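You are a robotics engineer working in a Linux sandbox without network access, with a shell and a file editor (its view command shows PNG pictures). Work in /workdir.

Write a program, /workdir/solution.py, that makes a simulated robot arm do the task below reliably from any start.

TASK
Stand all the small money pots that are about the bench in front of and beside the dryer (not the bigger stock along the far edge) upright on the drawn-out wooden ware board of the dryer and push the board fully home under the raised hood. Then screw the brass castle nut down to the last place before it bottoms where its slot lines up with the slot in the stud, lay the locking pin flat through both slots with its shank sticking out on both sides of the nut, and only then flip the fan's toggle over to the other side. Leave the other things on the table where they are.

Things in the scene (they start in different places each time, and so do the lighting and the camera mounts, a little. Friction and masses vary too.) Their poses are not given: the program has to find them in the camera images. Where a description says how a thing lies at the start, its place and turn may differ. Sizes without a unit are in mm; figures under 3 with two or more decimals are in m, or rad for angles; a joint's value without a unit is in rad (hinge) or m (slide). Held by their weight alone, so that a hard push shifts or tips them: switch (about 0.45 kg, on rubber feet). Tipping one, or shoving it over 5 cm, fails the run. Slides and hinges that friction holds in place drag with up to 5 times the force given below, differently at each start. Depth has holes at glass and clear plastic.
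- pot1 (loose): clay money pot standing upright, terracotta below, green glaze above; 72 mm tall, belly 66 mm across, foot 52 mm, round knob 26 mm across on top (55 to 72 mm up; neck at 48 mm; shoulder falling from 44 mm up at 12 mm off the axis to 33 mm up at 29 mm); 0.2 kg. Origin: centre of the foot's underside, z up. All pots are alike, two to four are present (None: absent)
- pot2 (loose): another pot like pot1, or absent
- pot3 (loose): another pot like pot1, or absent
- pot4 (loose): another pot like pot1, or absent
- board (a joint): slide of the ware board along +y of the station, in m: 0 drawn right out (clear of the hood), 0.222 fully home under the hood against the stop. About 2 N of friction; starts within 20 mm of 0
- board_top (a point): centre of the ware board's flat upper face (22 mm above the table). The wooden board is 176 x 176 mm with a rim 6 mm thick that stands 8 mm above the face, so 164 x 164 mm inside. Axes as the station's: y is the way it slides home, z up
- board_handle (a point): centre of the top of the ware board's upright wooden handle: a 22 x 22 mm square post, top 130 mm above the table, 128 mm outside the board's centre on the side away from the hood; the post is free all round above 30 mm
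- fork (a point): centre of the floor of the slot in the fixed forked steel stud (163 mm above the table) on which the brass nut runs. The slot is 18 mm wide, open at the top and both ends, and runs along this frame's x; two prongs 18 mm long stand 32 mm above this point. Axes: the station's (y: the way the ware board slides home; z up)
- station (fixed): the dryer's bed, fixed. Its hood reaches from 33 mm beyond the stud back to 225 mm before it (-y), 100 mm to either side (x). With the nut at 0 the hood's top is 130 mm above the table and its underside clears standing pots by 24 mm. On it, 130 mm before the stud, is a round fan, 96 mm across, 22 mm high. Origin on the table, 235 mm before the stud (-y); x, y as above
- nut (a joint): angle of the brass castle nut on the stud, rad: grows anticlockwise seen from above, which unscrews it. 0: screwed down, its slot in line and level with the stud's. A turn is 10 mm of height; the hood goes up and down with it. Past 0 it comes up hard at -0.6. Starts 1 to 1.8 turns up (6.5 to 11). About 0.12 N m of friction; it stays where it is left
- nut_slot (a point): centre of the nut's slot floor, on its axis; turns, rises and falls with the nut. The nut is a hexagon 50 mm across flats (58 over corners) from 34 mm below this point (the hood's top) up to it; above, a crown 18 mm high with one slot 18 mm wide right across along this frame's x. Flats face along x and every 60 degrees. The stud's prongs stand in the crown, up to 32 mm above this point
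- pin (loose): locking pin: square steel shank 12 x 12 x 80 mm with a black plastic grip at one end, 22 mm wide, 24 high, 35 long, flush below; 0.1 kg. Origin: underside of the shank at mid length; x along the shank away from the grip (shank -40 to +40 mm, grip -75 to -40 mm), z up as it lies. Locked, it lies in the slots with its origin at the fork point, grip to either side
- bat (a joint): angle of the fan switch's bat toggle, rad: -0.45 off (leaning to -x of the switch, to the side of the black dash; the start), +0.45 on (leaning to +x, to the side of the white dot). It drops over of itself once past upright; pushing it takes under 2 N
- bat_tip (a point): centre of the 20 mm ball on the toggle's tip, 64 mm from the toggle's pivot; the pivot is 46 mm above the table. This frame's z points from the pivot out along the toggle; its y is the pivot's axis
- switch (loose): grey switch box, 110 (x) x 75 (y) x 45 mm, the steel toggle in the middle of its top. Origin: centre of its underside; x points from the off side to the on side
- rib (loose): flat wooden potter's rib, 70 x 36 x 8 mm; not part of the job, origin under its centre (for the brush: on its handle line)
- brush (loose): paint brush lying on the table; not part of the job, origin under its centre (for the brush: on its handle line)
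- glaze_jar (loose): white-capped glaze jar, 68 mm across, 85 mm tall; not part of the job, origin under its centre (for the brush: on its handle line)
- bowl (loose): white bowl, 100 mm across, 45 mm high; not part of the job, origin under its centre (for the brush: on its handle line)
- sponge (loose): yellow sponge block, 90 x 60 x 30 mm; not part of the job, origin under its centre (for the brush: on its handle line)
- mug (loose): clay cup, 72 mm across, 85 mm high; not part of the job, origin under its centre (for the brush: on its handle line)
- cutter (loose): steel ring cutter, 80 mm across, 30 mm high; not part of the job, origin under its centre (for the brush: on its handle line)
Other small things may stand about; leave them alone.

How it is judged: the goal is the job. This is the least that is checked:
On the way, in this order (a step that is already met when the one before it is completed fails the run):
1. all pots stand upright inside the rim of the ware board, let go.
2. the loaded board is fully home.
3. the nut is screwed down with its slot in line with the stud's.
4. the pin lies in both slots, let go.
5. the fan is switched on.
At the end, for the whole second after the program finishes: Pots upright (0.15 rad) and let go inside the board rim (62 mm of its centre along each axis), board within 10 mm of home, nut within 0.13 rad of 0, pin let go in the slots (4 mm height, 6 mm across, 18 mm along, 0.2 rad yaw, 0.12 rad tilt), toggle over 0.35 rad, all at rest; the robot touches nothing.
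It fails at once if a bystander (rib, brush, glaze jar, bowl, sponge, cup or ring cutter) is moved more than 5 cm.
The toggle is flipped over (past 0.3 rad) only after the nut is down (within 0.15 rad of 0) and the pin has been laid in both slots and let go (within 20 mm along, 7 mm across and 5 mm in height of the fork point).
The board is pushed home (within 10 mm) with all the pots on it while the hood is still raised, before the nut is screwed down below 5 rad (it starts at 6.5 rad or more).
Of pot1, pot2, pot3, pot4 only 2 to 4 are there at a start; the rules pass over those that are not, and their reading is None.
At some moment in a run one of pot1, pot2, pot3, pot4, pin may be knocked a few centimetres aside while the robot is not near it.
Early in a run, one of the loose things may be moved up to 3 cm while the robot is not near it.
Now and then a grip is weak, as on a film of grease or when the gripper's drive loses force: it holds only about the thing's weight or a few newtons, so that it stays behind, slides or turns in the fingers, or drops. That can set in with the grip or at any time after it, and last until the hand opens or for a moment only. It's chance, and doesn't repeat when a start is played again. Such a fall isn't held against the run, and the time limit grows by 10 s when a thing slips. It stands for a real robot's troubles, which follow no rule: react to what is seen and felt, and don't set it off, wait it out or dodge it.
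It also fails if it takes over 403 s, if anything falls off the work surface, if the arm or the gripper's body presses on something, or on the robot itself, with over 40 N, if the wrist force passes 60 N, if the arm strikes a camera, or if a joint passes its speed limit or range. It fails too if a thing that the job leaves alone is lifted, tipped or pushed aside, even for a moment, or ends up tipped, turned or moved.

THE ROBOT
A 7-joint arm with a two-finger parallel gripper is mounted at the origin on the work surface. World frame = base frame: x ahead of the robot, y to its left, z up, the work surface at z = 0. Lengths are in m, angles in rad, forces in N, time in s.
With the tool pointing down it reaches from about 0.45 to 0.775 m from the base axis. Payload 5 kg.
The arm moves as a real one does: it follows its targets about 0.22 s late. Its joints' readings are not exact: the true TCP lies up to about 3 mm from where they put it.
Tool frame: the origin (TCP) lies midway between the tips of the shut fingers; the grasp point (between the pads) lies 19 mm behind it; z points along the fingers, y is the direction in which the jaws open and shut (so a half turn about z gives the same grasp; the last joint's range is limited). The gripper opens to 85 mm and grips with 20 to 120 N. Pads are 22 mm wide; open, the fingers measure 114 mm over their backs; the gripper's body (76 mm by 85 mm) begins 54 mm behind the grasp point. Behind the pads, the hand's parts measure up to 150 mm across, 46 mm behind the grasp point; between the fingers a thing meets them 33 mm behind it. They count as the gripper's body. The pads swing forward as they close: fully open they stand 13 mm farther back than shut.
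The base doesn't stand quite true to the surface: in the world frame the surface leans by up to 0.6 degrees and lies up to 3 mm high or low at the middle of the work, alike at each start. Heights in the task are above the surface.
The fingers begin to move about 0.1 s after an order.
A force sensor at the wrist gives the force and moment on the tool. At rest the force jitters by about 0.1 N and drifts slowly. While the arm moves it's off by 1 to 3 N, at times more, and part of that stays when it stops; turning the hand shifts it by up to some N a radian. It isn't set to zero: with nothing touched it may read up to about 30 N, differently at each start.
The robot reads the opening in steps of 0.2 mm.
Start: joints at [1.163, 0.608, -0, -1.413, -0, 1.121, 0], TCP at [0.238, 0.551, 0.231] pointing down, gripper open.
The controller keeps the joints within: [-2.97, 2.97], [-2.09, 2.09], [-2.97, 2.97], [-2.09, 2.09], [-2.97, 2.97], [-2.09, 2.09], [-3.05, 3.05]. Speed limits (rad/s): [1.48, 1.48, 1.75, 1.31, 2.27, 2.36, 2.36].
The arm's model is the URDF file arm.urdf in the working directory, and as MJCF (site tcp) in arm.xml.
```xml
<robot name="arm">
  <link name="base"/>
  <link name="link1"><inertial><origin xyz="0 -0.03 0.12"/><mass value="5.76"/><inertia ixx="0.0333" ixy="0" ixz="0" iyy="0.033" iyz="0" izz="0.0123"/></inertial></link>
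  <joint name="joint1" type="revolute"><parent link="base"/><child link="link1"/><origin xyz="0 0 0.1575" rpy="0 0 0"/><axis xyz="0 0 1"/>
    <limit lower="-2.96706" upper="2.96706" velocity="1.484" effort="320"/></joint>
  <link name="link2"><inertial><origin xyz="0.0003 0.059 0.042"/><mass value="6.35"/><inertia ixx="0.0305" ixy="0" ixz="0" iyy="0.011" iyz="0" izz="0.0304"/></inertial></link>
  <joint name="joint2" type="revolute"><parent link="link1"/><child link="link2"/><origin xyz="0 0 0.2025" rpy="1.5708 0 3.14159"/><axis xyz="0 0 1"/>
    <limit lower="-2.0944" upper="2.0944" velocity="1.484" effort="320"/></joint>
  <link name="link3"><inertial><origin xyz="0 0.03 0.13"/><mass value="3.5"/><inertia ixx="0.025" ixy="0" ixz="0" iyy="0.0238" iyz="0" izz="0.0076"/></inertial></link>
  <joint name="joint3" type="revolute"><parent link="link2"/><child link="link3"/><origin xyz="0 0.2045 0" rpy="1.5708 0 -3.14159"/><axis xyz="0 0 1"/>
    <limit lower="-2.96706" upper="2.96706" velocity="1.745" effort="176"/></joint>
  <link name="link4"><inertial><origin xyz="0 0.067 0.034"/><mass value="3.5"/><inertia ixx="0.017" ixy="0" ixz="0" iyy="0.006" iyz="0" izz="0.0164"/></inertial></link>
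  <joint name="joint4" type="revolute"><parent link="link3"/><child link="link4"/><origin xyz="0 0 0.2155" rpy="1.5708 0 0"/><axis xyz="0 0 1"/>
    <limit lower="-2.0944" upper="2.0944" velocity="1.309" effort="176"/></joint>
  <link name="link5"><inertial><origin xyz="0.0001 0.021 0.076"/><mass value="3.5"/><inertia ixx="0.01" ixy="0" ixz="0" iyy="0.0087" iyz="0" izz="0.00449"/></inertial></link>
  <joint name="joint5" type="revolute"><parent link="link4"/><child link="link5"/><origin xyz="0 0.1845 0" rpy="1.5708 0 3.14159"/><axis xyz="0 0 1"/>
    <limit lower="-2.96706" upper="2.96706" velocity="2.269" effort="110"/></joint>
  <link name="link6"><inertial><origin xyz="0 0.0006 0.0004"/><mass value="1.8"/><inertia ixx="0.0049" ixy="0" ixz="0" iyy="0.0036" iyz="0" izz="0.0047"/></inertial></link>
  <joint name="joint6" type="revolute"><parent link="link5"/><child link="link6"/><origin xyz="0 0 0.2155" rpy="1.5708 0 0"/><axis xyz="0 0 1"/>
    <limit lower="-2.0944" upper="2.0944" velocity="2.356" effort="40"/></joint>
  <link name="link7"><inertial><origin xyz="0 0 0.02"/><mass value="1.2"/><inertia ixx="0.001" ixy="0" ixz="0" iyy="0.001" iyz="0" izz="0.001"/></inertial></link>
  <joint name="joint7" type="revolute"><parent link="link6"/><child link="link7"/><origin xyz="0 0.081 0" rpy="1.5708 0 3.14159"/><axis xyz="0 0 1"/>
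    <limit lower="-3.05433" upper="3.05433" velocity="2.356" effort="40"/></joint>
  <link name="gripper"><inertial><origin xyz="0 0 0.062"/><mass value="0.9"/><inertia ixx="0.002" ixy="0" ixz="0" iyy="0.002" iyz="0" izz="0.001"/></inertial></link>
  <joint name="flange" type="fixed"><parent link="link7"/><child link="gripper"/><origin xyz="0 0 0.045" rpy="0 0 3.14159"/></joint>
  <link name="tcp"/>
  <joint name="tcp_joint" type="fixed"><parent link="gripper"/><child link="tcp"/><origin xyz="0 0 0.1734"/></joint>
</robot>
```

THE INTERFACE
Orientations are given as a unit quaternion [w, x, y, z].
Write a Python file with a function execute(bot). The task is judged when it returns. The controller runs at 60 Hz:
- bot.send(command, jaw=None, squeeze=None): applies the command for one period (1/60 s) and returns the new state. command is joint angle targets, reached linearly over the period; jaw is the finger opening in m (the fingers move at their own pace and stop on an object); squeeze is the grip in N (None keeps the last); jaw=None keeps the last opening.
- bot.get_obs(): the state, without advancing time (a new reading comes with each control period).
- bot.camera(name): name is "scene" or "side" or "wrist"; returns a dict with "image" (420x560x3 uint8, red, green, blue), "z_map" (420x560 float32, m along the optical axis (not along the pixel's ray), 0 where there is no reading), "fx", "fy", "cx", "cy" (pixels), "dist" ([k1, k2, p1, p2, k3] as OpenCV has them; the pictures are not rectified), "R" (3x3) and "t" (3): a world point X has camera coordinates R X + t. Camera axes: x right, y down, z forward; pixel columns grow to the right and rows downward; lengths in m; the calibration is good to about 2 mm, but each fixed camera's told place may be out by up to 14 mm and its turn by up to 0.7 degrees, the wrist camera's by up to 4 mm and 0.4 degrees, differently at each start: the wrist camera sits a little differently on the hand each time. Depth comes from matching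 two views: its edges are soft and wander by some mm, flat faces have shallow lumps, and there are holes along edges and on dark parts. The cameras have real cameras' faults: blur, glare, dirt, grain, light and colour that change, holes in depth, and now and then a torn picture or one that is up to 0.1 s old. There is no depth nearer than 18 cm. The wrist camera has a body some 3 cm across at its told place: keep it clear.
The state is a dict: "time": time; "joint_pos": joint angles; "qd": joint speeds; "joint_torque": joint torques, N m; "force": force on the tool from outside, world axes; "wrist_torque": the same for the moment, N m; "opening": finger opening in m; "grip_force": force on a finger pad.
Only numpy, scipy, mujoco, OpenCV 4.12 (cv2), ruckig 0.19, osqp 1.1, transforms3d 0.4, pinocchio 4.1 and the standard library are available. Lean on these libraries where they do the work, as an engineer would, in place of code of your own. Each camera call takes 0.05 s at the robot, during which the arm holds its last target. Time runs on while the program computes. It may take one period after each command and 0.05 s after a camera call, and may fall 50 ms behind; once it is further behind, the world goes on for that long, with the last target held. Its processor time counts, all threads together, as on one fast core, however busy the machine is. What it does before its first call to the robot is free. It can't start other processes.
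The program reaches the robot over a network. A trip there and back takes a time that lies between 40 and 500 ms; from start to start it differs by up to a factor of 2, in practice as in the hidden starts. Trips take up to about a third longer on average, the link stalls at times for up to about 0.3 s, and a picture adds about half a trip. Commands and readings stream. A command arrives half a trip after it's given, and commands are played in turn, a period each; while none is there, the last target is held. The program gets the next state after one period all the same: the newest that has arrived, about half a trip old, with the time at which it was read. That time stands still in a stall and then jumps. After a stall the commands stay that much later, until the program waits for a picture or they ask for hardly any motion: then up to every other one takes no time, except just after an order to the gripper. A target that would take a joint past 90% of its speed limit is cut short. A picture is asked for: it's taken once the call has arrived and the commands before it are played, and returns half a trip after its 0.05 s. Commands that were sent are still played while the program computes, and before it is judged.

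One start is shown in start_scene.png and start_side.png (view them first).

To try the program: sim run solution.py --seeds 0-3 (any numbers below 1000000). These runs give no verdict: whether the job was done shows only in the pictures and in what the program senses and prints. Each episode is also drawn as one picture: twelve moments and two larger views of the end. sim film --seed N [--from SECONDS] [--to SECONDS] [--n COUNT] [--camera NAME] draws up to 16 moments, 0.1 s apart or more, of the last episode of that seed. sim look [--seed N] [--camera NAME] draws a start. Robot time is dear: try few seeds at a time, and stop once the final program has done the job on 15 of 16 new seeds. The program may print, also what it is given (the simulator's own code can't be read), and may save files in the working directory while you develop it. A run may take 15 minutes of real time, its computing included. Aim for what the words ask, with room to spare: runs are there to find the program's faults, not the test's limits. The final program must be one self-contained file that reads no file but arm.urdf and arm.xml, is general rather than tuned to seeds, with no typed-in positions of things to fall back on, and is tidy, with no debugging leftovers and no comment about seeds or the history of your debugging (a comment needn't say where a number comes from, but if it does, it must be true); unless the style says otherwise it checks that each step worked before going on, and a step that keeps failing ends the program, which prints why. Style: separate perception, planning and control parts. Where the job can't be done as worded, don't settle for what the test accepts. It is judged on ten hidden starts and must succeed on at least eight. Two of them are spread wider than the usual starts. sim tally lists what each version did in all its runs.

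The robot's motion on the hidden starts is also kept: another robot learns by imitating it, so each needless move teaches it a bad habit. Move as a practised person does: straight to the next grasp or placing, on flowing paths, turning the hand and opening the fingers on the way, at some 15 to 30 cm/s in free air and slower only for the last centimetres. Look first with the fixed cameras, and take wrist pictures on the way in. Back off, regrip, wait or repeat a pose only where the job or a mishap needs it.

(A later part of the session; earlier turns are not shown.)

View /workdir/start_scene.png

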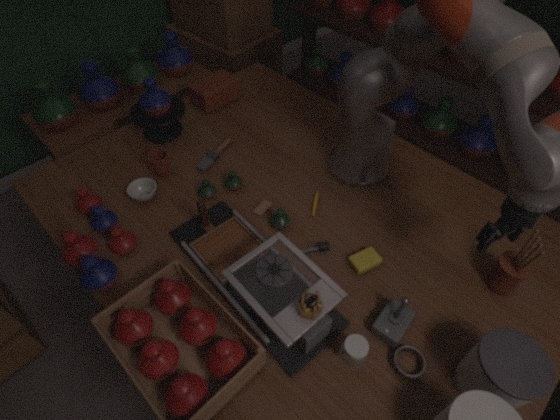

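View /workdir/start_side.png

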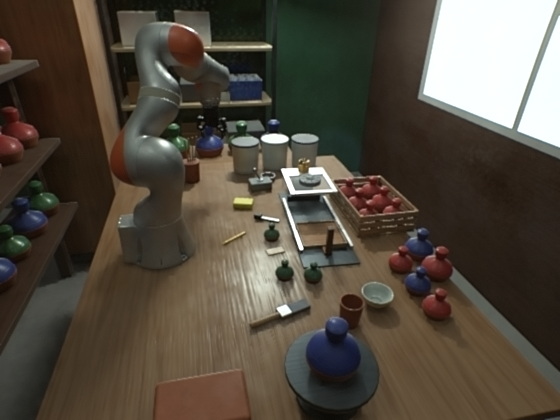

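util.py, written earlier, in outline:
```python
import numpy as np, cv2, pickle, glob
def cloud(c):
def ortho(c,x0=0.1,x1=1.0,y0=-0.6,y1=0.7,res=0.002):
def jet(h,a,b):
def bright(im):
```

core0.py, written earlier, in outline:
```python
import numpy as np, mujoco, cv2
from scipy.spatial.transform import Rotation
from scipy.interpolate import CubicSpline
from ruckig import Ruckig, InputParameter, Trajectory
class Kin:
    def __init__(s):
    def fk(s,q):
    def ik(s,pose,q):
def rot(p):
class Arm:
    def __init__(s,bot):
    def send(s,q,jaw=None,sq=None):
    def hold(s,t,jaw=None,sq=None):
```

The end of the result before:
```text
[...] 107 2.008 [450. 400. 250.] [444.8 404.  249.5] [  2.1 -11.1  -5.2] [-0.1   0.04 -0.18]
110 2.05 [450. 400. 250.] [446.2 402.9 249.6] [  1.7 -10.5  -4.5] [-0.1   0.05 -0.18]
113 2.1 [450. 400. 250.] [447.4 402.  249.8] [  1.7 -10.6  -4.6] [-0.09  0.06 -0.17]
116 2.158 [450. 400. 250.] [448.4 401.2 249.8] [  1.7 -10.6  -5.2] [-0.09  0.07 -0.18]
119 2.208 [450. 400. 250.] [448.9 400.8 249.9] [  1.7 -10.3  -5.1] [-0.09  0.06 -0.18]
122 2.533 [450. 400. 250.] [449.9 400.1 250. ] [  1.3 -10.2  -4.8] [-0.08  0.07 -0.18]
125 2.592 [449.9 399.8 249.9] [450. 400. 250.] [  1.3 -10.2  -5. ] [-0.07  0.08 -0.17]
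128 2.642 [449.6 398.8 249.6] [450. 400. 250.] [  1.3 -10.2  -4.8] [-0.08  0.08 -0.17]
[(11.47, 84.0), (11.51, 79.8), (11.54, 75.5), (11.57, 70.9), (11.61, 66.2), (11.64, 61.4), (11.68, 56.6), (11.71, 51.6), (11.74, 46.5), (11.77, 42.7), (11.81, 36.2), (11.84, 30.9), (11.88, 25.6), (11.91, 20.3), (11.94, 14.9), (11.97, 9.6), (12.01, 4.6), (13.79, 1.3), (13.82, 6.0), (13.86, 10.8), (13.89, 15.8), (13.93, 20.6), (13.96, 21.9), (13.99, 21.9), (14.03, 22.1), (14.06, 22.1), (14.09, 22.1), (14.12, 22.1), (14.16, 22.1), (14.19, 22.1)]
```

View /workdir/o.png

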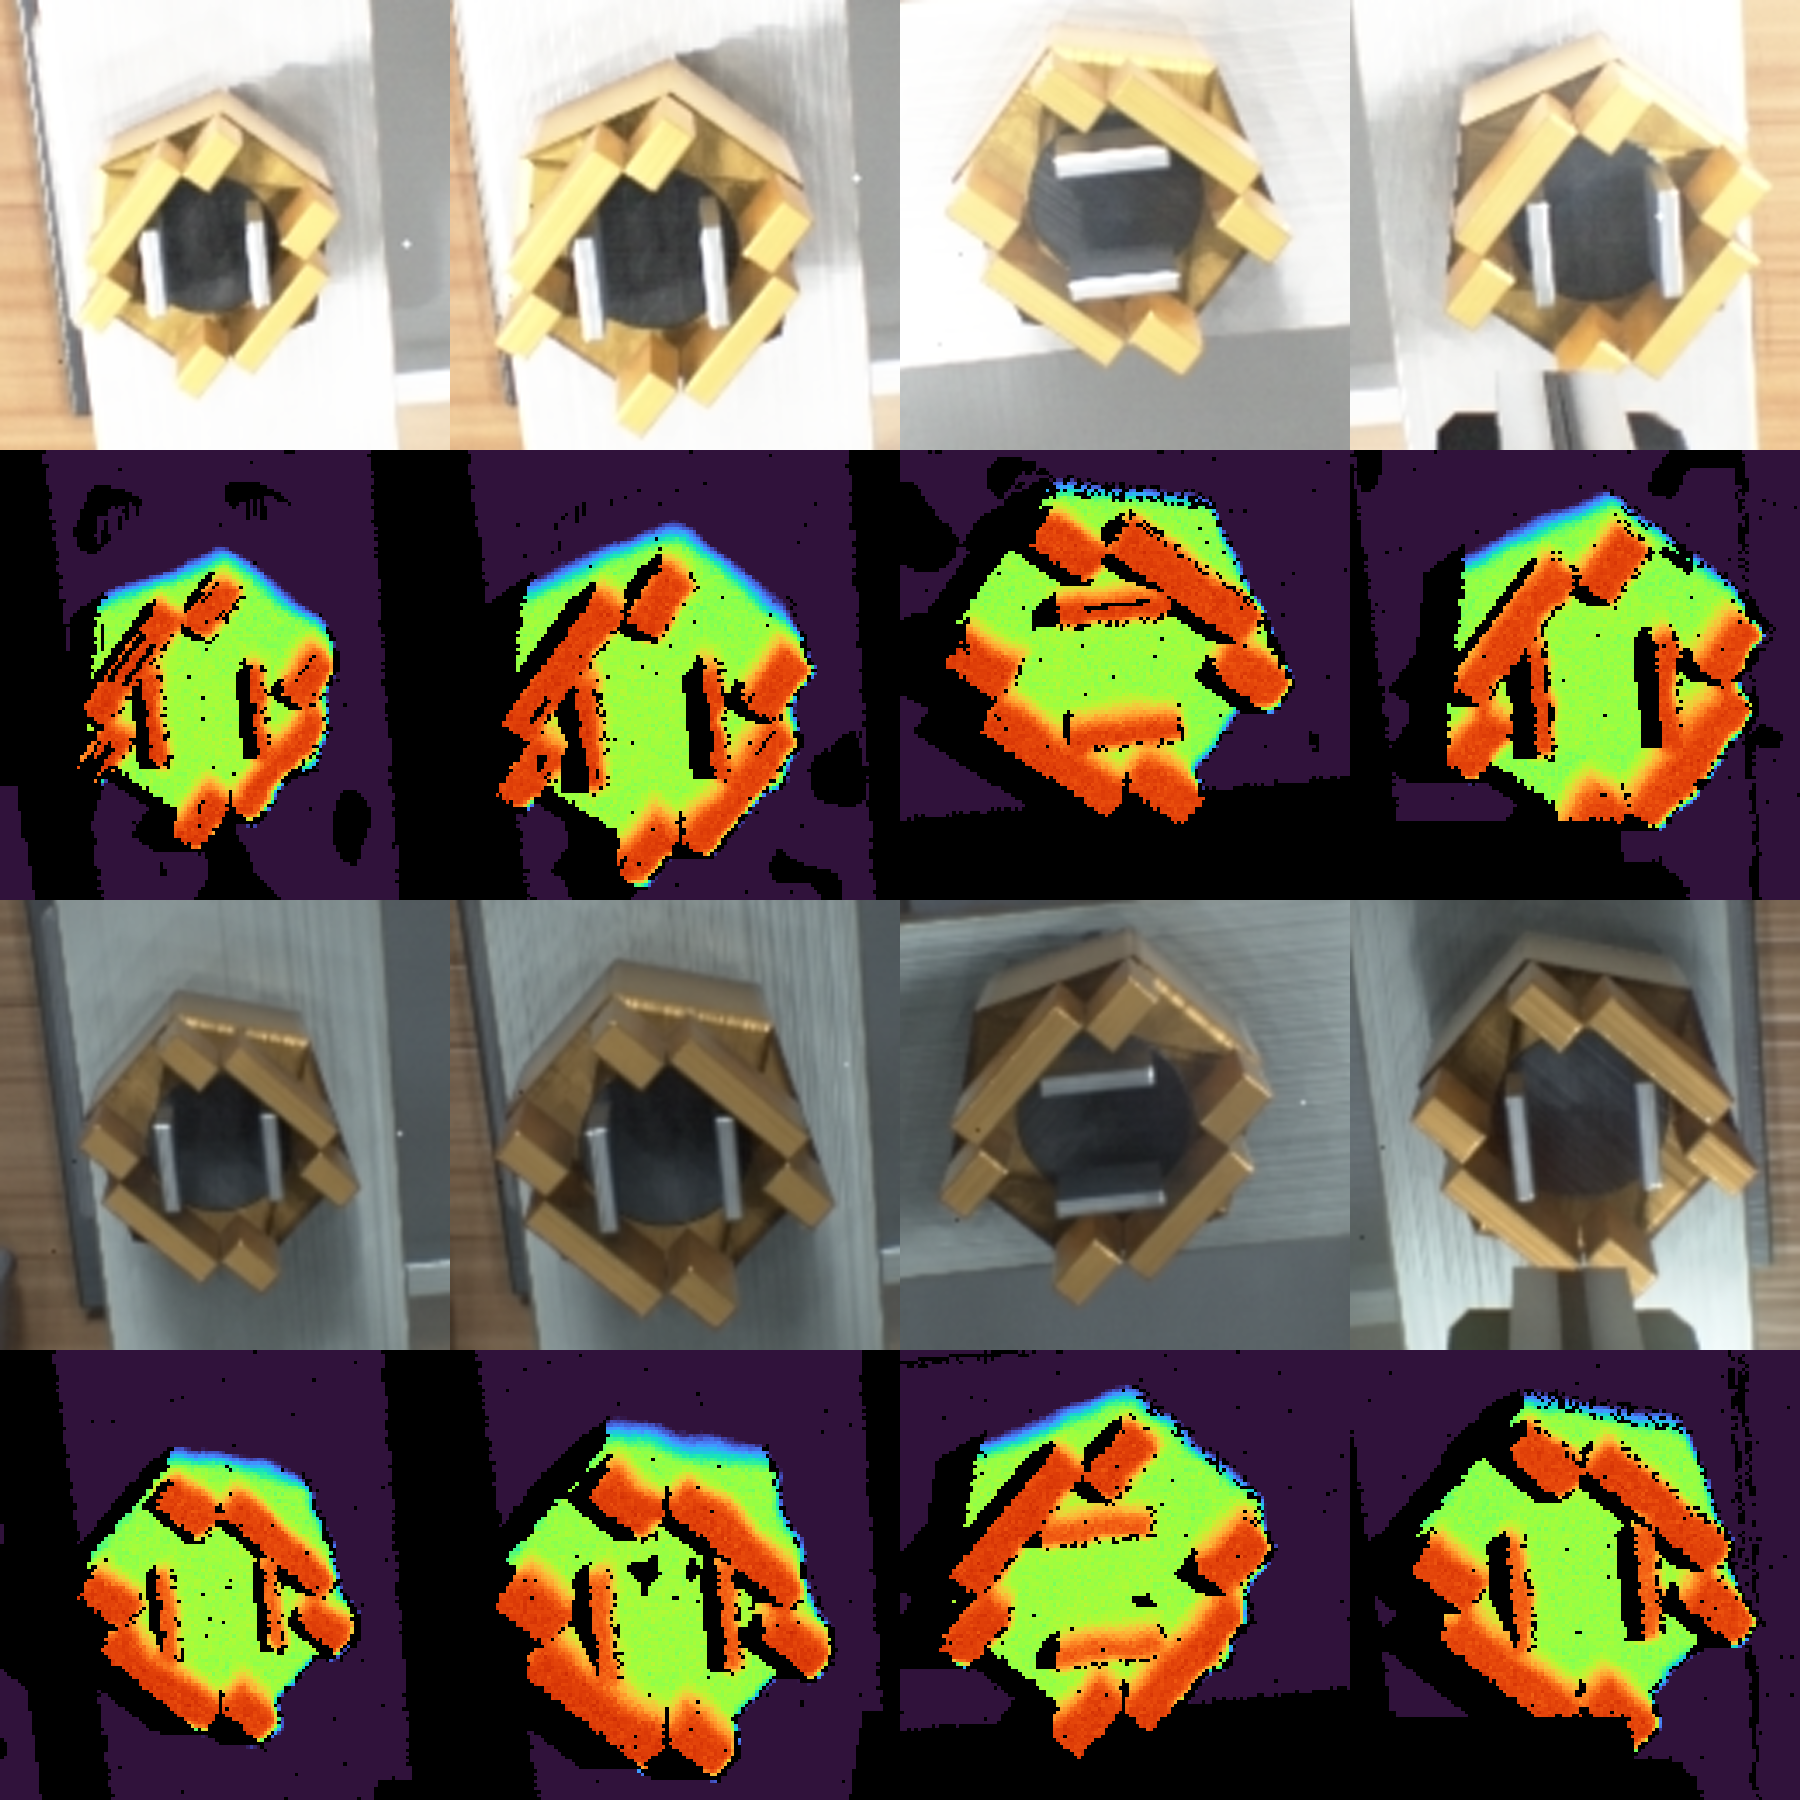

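```bash
cd /workdir; cat > v5.py <<'E'
from util import *
from core0 import *
ims=[]
for f in sorted(glob.glob('data/s_*')):
    d=pickle.load(open(f,'rb'));im=d['wrist'][0]['image'][...,::-1]
    a=np.hstack([im[245:345,140:215],im[245:345,390:465]]);ims.append(cv2.resize(a,None,fx=3,fy=3,interpolation=cv2.INTER_CUBIC))
    print(d['obs']['opening'],end=' ')
cv2.imwrite('o.png',np.vstack([np.hstack(ims[i:i+4]) for i in range(0,16,4)]))
# lag model
from scipy.optimize import least_squares
from scipy.signal import lsim
for f in('v0','v1'):
    pics,log=pickle.load(open('data/%s.pkl'%f,'rb'))
    L=log[:120];qc=np.array([l[0][0] for l in L]);t=np.array([l[1]['time'] for l in L]);qm=np.array([l[1]['joint_pos'][0] for l in L])
    tt=np.arange(120)/60
    def res(p):
        y=lsim(([1],[p[0]*p[1],p[0]+p[1],1]),qc-qc[0],tt)[1]
        return (np.interp(t-t[0]-p[2],tt,y)+qm[0]-qm)*600
    r=least_squares(res,[.12,.05,.2]);print(r.x,r.fun.std())
E
python3 v5.py
```

View /workdir/o.png

```text
0.085324 0.085324 0.085324 0.085324 0.085324 0.085324 0.085324 0.085324 0.085324 0.085324 0.085324 0.085324 0.085324 0.085324 0.085324 0.085324 [0.12341084 0.06684137 0.17729225] 0.009707736183205322
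[0.10232188 0.10231946 0.17860714] 0.19163106183373202
```

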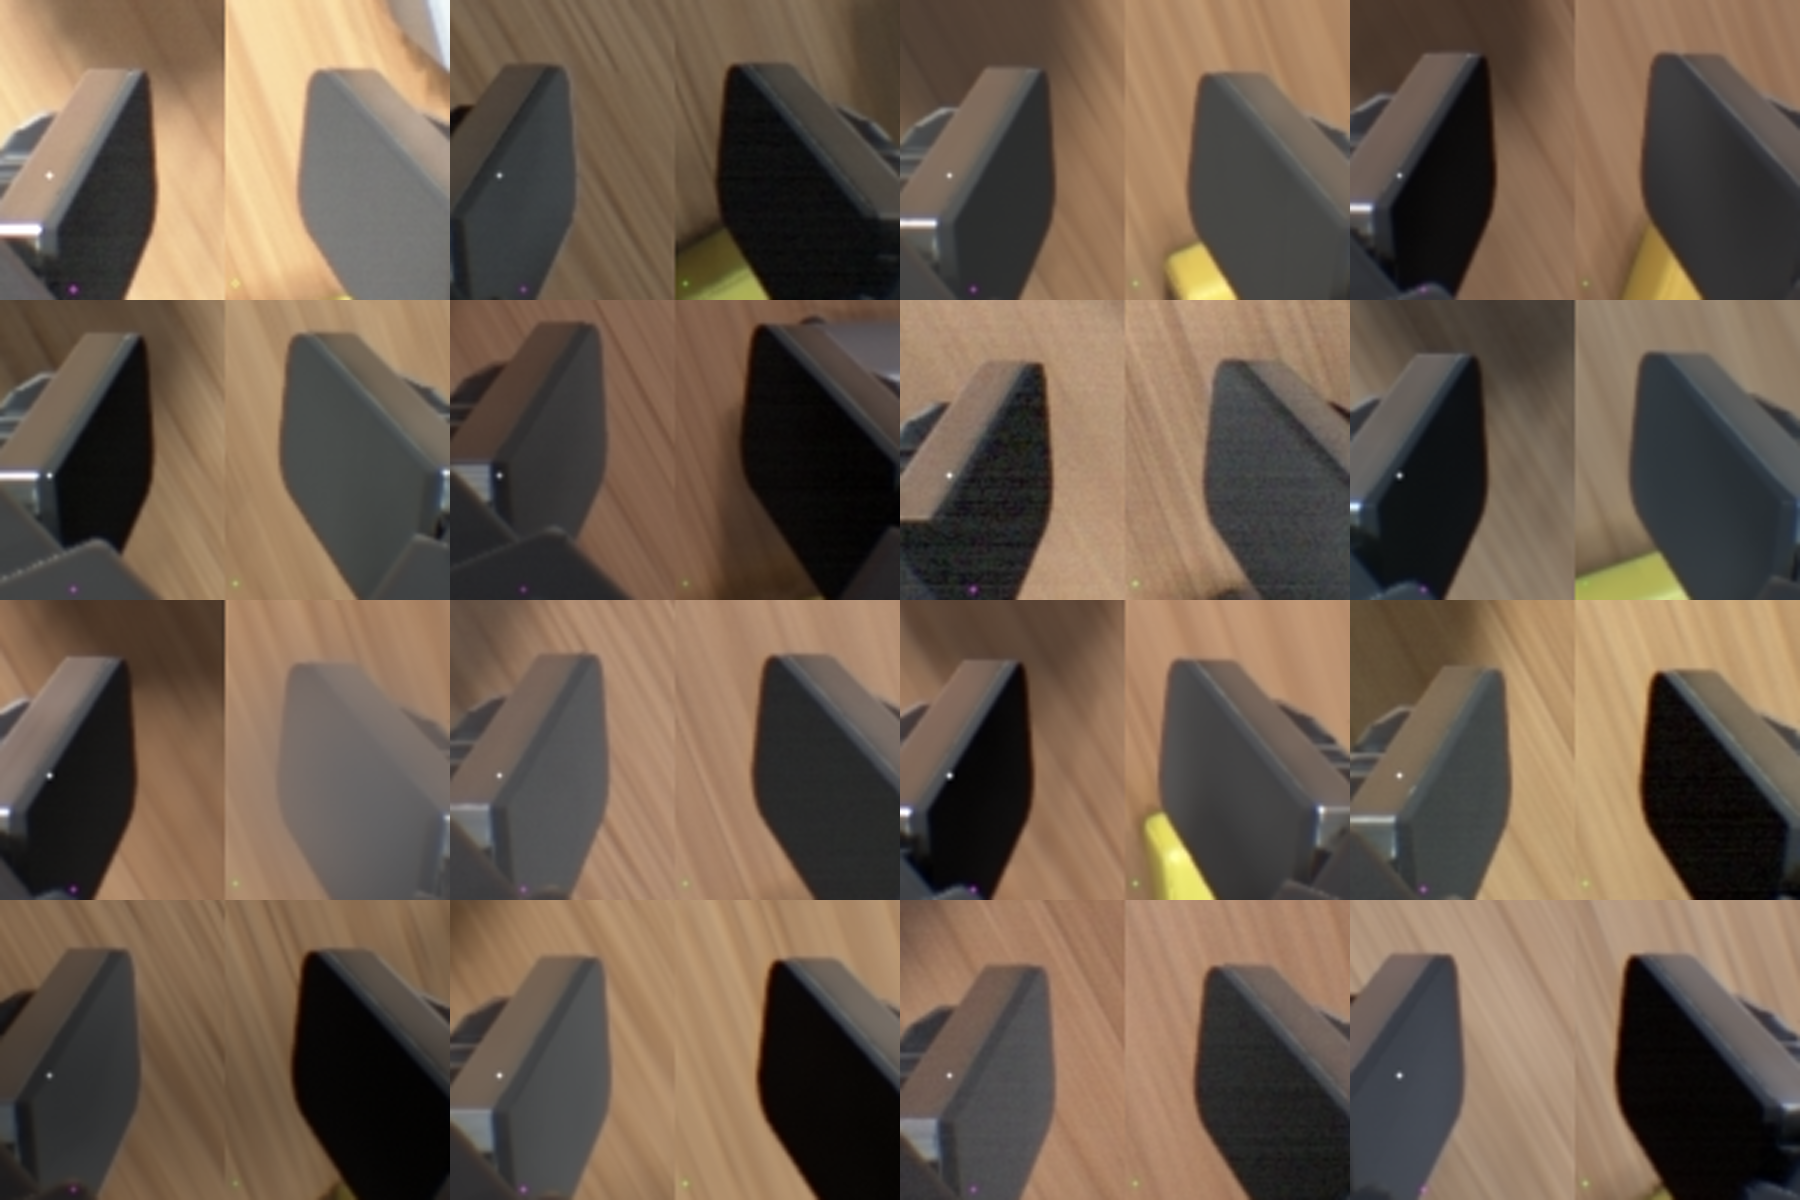

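```bash
cd /workdir; cat > v6.py <<'E'
from util import *
pics,log=pickle.load(open('data/v0.pkl','rb'))
def plot(P,cen,yaw,half,s,zr,grid):
    c,sn=np.cos(yaw),np.sin(yaw);d=P[:,:2]-cen
    X=np.c_[d@[c,sn],d@[-sn,c]]*1000;o=np.argsort(P[:,2]);X=X[o];z=P[o,2]
    H,W=int(2*half[0]*s),int(2*half[1]*s);im=np.zeros((H,W,3),np.uint8);col=jet(z[:,None],*zr)[:,0]
    i=((X[:,0]+half[0])*s).astype(int);j=((X[:,1]+half[1])*s).astype(int)
    for a in range(max(1,int(s/2.5))):
      for b in range(max(1,int(s/2.5))):
        m=(i+a>=0)&(i+a<H)&(j+b>=0)&(j+b<W);im[i[m]+a,j[m]+b]=col[m]
    for g in range(-1000,1000,grid):
        cv2.line(im,(0,int((g+half[0])*s)),(W,int((g+half[0])*s)),(255,255,255) if g==0 else(110,110,110));cv2.line(im,(int((g+half[1])*s),0),(int((g+half[1])*s),H),(255,255,255) if g==0 else(110,110,110))
    return im
ims=[]
for k,cen in((4,(.5735,.1963)),(5,(.5733,.195)),(6,(.5735,.1955))):
    P,ok=cloud(pics[k][1]);ims.append(plot(P[ok],cen,-0.66,(35,35),9,(.16,.205),5))
P=np.vstack([(lambda a:a[0][a[1]])(cloud(pics[k][1])) for k in(3,7,1)])
yaw=0.095;cen=np.array([.5735,.1963])-0.235*np.array([-np.sin(yaw),np.cos(yaw)])
b=plot(P,cen,yaw,(140,350),2.7,(0,.2),20)
cv2.imwrite('o.png',np.vstack([np.hstack(ims),b]))
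# pot profile
P,ok=cloud(pics[9][1]);Q=P[ok&(P[...,2]>.06)&(P[...,2]<.08)&(abs(P[...,1]+.11)<.04)];c=Q[:,:2].mean(0);print(c)
d=np.hypot(P[...,0]-c[0],P[...,1]-c[1])
for r in np.arange(0,.04,.002): m=ok&(d>r)&(d<r+.002);print(round(r*1000),np.percentile(P[m][:,2]*1000,[10,50,90]).round(1))
E
python3 v6.py
```

View /workdir/o.png

```text
[ 0.41903863 -0.09851577]
0 [72.9 73.4 74.4]
2 [72.7 73.5 74.4]
4 [72.7 73.4 74.3]
6 [71.9 73.1 74.2]
8 [46.7 71.4 73.7]
10 [44.3 67.3 72.3]
12 [42.6 44.4 71.5]
14 [41.1 42.5 46.9]
16 [39.8 41.2 43.2]
18 [38.4 39.9 41.6]
20 [37.2 38.7 40.5]
22 [35.8 37.4 39.3]
24 [34.4 36.1 38.1]
26 [31.2 34.1 36.6]
28 [ 3.1 28.2 34.3]
30 [ 1.1 21.7 31.3]
32 [ 0.7  1.7 26.2]
34 [0.5 1.6 4.4]
36 [0.5 1.6 2.7]
38 [0.4 1.5 2.8]
```

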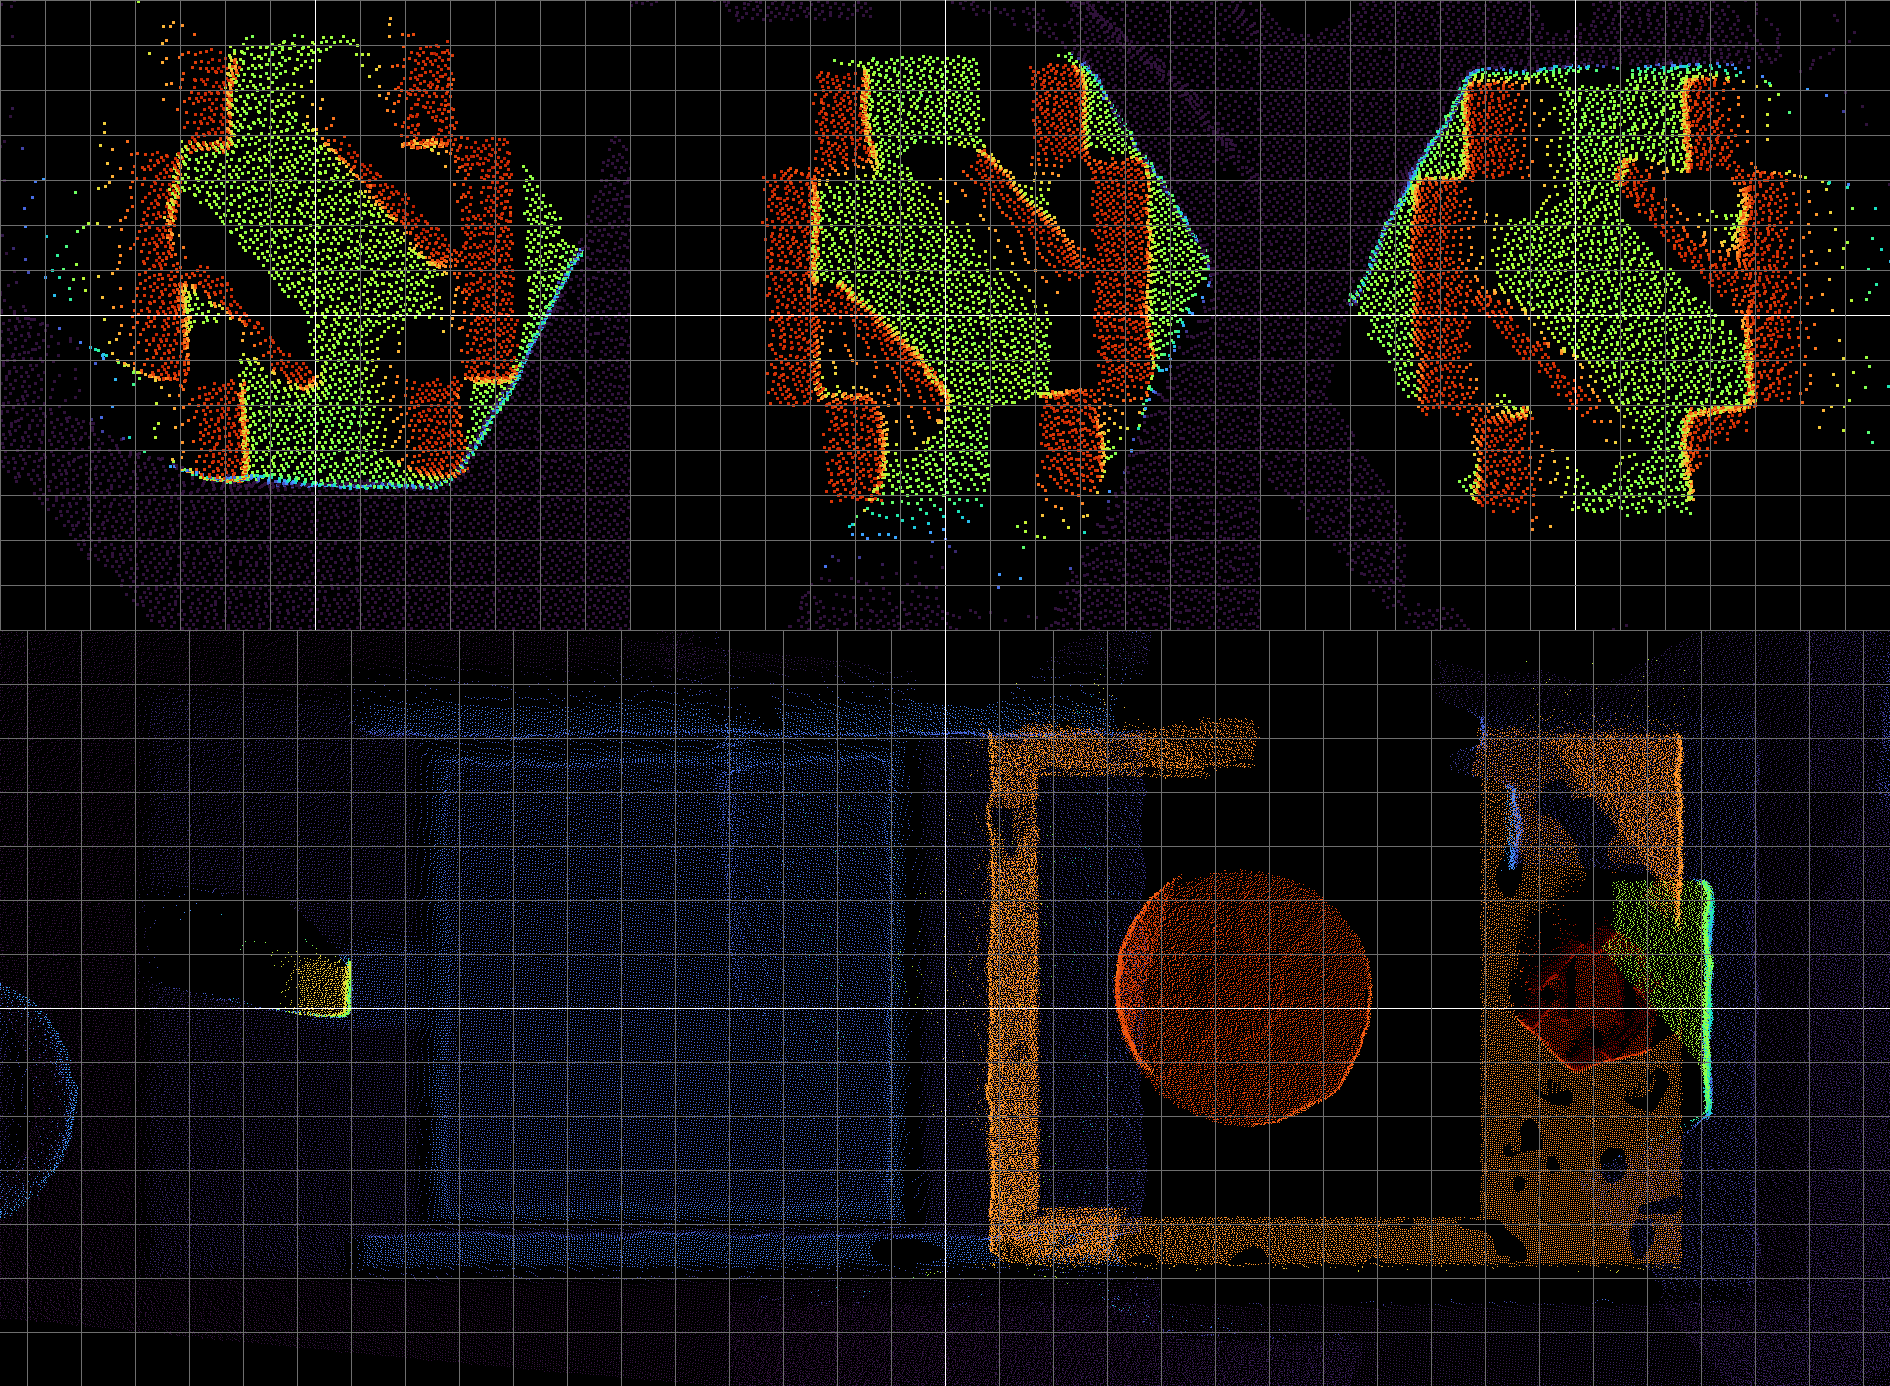

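```bash
cd /workdir; cat > v7.py <<'E'
from util import *
from core0 import *
from scipy.optimize import least_squares
from scipy.ndimage import map_coordinates
k=Kin()
D=[pickle.load(open(f,'rb')) for f in sorted(glob.glob('data/s_*'))]
c=D[0]['wrist'][0];p,R=k.fk(D[0]['obs']['joint_pos'])
Rc=c['R']@R; tc=c['R']@p+c['t']
K=np.array([[c['fx'],0,c['cx']],[0,c['fy'],c['cy']],[0,0,1]])
def proj(X): return cv2.projectPoints(np.asarray(X,float),cv2.Rodrigues(Rc)[0],tc,K,c['dist'])[0][:,0]
def back(uv,y):
    n=cv2.undistortPoints(np.array([[uv]],float),K,c['dist'])[0,0];d=Rc.T@np.r_[n,1];C=-Rc.T@tc;return C+d*(y-C[1])/d[1]
L=np.array([(170,268),(187,268),(189.3,272),(192.3,303),(191,313),(182.5,340)],float)
Rr=np.array([(440,268),(421,268),(418,272),(414.3,303),(416,314),(427.5,340)],float)
def samples(pl):
    S=[];N=[]
    for a,b in zip(pl[::2],pl[1::2]):
        n=int(np.linalg.norm(b-a));t=(b-a)/np.linalg.norm(b-a)
        S+=list(np.linspace(a,b,n));N+=[(t[1],-t[0])]*n
    return np.array(S),np.array(N)
def grad(im):
    f=cv2.GaussianBlur(np.log(im.astype(np.float32)+25),(0,0),1.0)
    return cv2.Sobel(f,-1,1,0)/8,cv2.Sobel(f,-1,0,1)/8
def score(g,S,N,sh):
    X=(S[None]+sh[:,None]).astype(np.float32)
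    gx,gy=[cv2.remap(a,X[...,0],X[...,1],cv2.INTER_LINEAR) for a in g]
    return np.sqrt(np.linalg.norm(gx*N[:,0,None]+gy*N[:,1,None],axis=2)).mean(1)
out=[];E=[]
for d in D:
    g=grad(d['wrist'][0]['image']);r=[];e=[]
    for pl in(L,Rr):
        S,N=samples(pl);sh=np.mgrid[-20:21,-20:21].reshape(2,-1).T*1.;s=score(g,S,N,sh);b=sh[s.argmax()]
        sh=b+np.mgrid[-5:6,-5:6].reshape(2,-1).T*.2;s2=score(g,S,N,sh);b=sh[s2.argmax()];r+=[*b,s2.max(),np.median(s)]
    out.append(r)
out=np.array(out);print(out.round(2));m=out.mean(0);print(m,out.std(0))
for pl,s,y in((L,m[:2],-.04266),(Rr,m[4:6],.04266)):
    print([(back(u+s,y)*1000).round(1) for u in pl])
# triangulate mirrored points
for a,b in zip(L+m[:2],Rr+m[4:6]):
    r=least_squares(lambda X:(proj([X*[1,-1,1],X])-[a,b]).ravel(),[0,.04,-.01]);print((r.x*1000).round(2),r.fun.round(1))
ims=[]
for d,o in zip(D,out):
    im=cv2.resize(d['wrist'][0]['image'][...,::-1],None,fx=3,fy=3,interpolation=cv2.INTER_CUBIC)
    for pl,s in((L,o[:2]),(Rr,o[4:6])):
        for u in samples(pl)[0][::3]: cv2.circle(im,tuple(((u+s)*3+1).round().astype(int)),1,(0,0,255),-1)
    ims.append(np.hstack([im[735:1035,420:645],im[735:1035,1170:1395]]))
cv2.imwrite('o.png',np.vstack([np.hstack(ims[i:i+4]) for i in range(0,16,4)]))
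# nut truth
def box(X,c,h):
    q=abs(X-c)-h;return np.linalg.norm(np.maximum(q,0),axis=1)+np.minimum(q.max(1),0)
def nut(X):
    A=np.c_[abs(X[:,:2]),X[:,2]];r=np.maximum(A[:,0],A[:,0]*.5+A[:,1]*.866)-25;q=np.c_[r,abs(X[:,2]+17)-17]
    h=np.linalg.norm(np.maximum(q,0),axis=1)+np.minimum(q.max(1),0)
    return np.min([h,box(A,[18.5,12,4],[5.5,3,14]),box(A,[0,18.3,4],[13,3,14])],0)
for f,cen,th in(('v0',(574,196,182),-.66),('v1',(608,257,184),.82)):
    pics,log=pickle.load(open('data/%s.pkl'%f,'rb'));A=[];B=[]
    for n,cc,q in pics[3:7]:
        P,ok=cloud(cc);P=P[ok]*1000;d=np.hypot(*(P[:,:2]-cen[:2]).T);P=P[(d<36)&(P[:,2]>cen[2]-28)&((d>16)|(P[:,2]<cen[2]+2))]
        def res(x):
            X=(P-x[:3])@Rotation.from_euler('z',x[3]).as_matrix();return nut(X)
        r=least_squares(res,[*cen,th],loss='cauchy',f_scale=.7,x_scale=[1,1,1,.03]);print(f,n,r.x.round(3),np.mean(abs(r.fun)<1.5))
        Rt=k.fk(q)[1];A.append(np.c_[np.eye(2),-Rt[:2,:2]]);B.append(r.x[:2])
    x,rs=np.linalg.lstsq(np.vstack(A[1:]),np.hstack(B[1:]),rcond=None)[:2];print('centre, cam offset',x,rs)
    o=out[int(f[1])]-m
    X0=np.array([[0,-.04266,-.013],[0,.04266,-.013]]);tgt=proj(X0)+[o[:2],o[4:6]]
    r=least_squares(lambda x:(proj(X0@Rotation.from_rotvec([0,0,x[3]]).as_matrix()-x[:3])-tgt).ravel(),np.zeros(4));print('fingers',r.x*1000)
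E
python3 v7.py
```

View /workdir/o.png

```text
[[  0.2    0.     0.58   0.16  -0.8    0.     0.42   0.1 ]
 [-10.6   -2.     0.39   0.12 -11.4   -2.     0.6    0.15]
 [ -0.4   -1.     0.49   0.12  -4.2    1.     0.47   0.11]
 [ -3.6   -5.     0.62   0.14  -3.2   -5.     0.5    0.13]
 [ -1.2  -12.     0.62   0.16  -7.   -12.2    0.46   0.11]
 [  0.2  -16.     0.41   0.12  -3.   -15.     0.58   0.18]
 [ -1.4   -2.     0.61   0.16   1.2   -3.     0.45   0.14]
 [ -6.4   -5.     0.61   0.13  -7.    -5.     0.48   0.12]
 [ -7.    -4.     0.58   0.13  -8.    -2.     0.25   0.09]
 [  1.    -5.     0.39   0.11   0.8   -5.     0.58   0.13]
 [ -8.2   -3.     0.66   0.14 -13.8   -3.2    0.49   0.13]
 [  1.6   -1.     0.47   0.12  -3.     0.     0.75   0.18]
 [ -5.6   -7.     0.4    0.13  -2.6   -6.     0.68   0.15]
 [  1.4   -4.     0.4    0.12   2.8   -3.     0.73   0.14]
 [ -0.4   -1.     0.41   0.11  -1.8   -1.     0.56   0.13]
 [-14.2   -5.     0.48   0.1  -11.6   -4.2    0.74   0.17]]
[-3.4125     -4.5625      0.50813339  0.12991297 -4.5375     -4.1
  0.54599671  0.13563993] [4.59971127 4.09219913 0.09785769 0.01896558 4.70357245 4.12128621
 0.13039891 0.02550146]
[array([ 20.4, -42.7, -40.6]), array([ 12.2, -42.7, -22.4]), array([  9.4, -42.7, -19.8]), array([ -3.7, -42.7, -18.7]), array([ -6.2, -42.7, -21.4]), array([ -8.8, -42.7, -34. ])]
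[array([ 15.5,  42.7, -29.9]), array([  8.4,  42.7, -14.4]), array([  5.6,  42.7, -11.9]), array([ -8. ,  42.7, -11.3]), array([-11.2,  42.7, -14.1]), array([-14. ,  42.7, -26.7])]
[ 2.92 55.31 -2.14] [ 0.   0.2  0.  -0.2]
[-1.000e-02  5.013e+01  4.270e+00] [ 0.   0.2  0.  -0.2]
[-2.83 49.81  6.3 ] [ 0.   0.2  0.  -0.2]
[-17.38  49.18   5.34] [ 0.   0.2  0.  -0.2]
[-21.04  49.36   2.73] [ 0.   0.7  0.  -0.7]
[-25.66  50.13  -9.81] [ 0.   0.1  0.  -0.1]
v0 nut30 [568.595 200.468 182.235  -0.641] 0.917063020214031
v0 nut25 [568.81  200.222 182.181  -0.638] 0.9358921161825726
v0 nut25b [571.21  198.074 182.065  -0.62 ] 0.9453781512605042
v0 nut25c [573.754 199.784 182.016  -0.637] 0.9443007758106227
centre, cam offset [5.71318913e+02 2.00140584e+02 2.33708893e+00 1.80453692e-01] [0.15739748]
fingers [ 1.58524743 -1.39836281  0.47984155  2.45010645]
v1 nut30 [607.176 258.111 184.485   0.867] 0.6437917999418435
v1 nut25 [607.668 258.134 184.545   0.852] 0.6421884751404202
v1 nut25b [601.819 256.23  184.417   0.869] 0.9316381825760733
v1 nut25c [607.14  253.829 184.308   0.863] 0.956361401352182
centre, cam offset [ 6.06547557e+02  2.55977311e+02 -2.57889905e-01  3.01100374e+00] [5.89981594]
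fingers [0.76349618 2.71432714 0.43385183 2.10804502]
```

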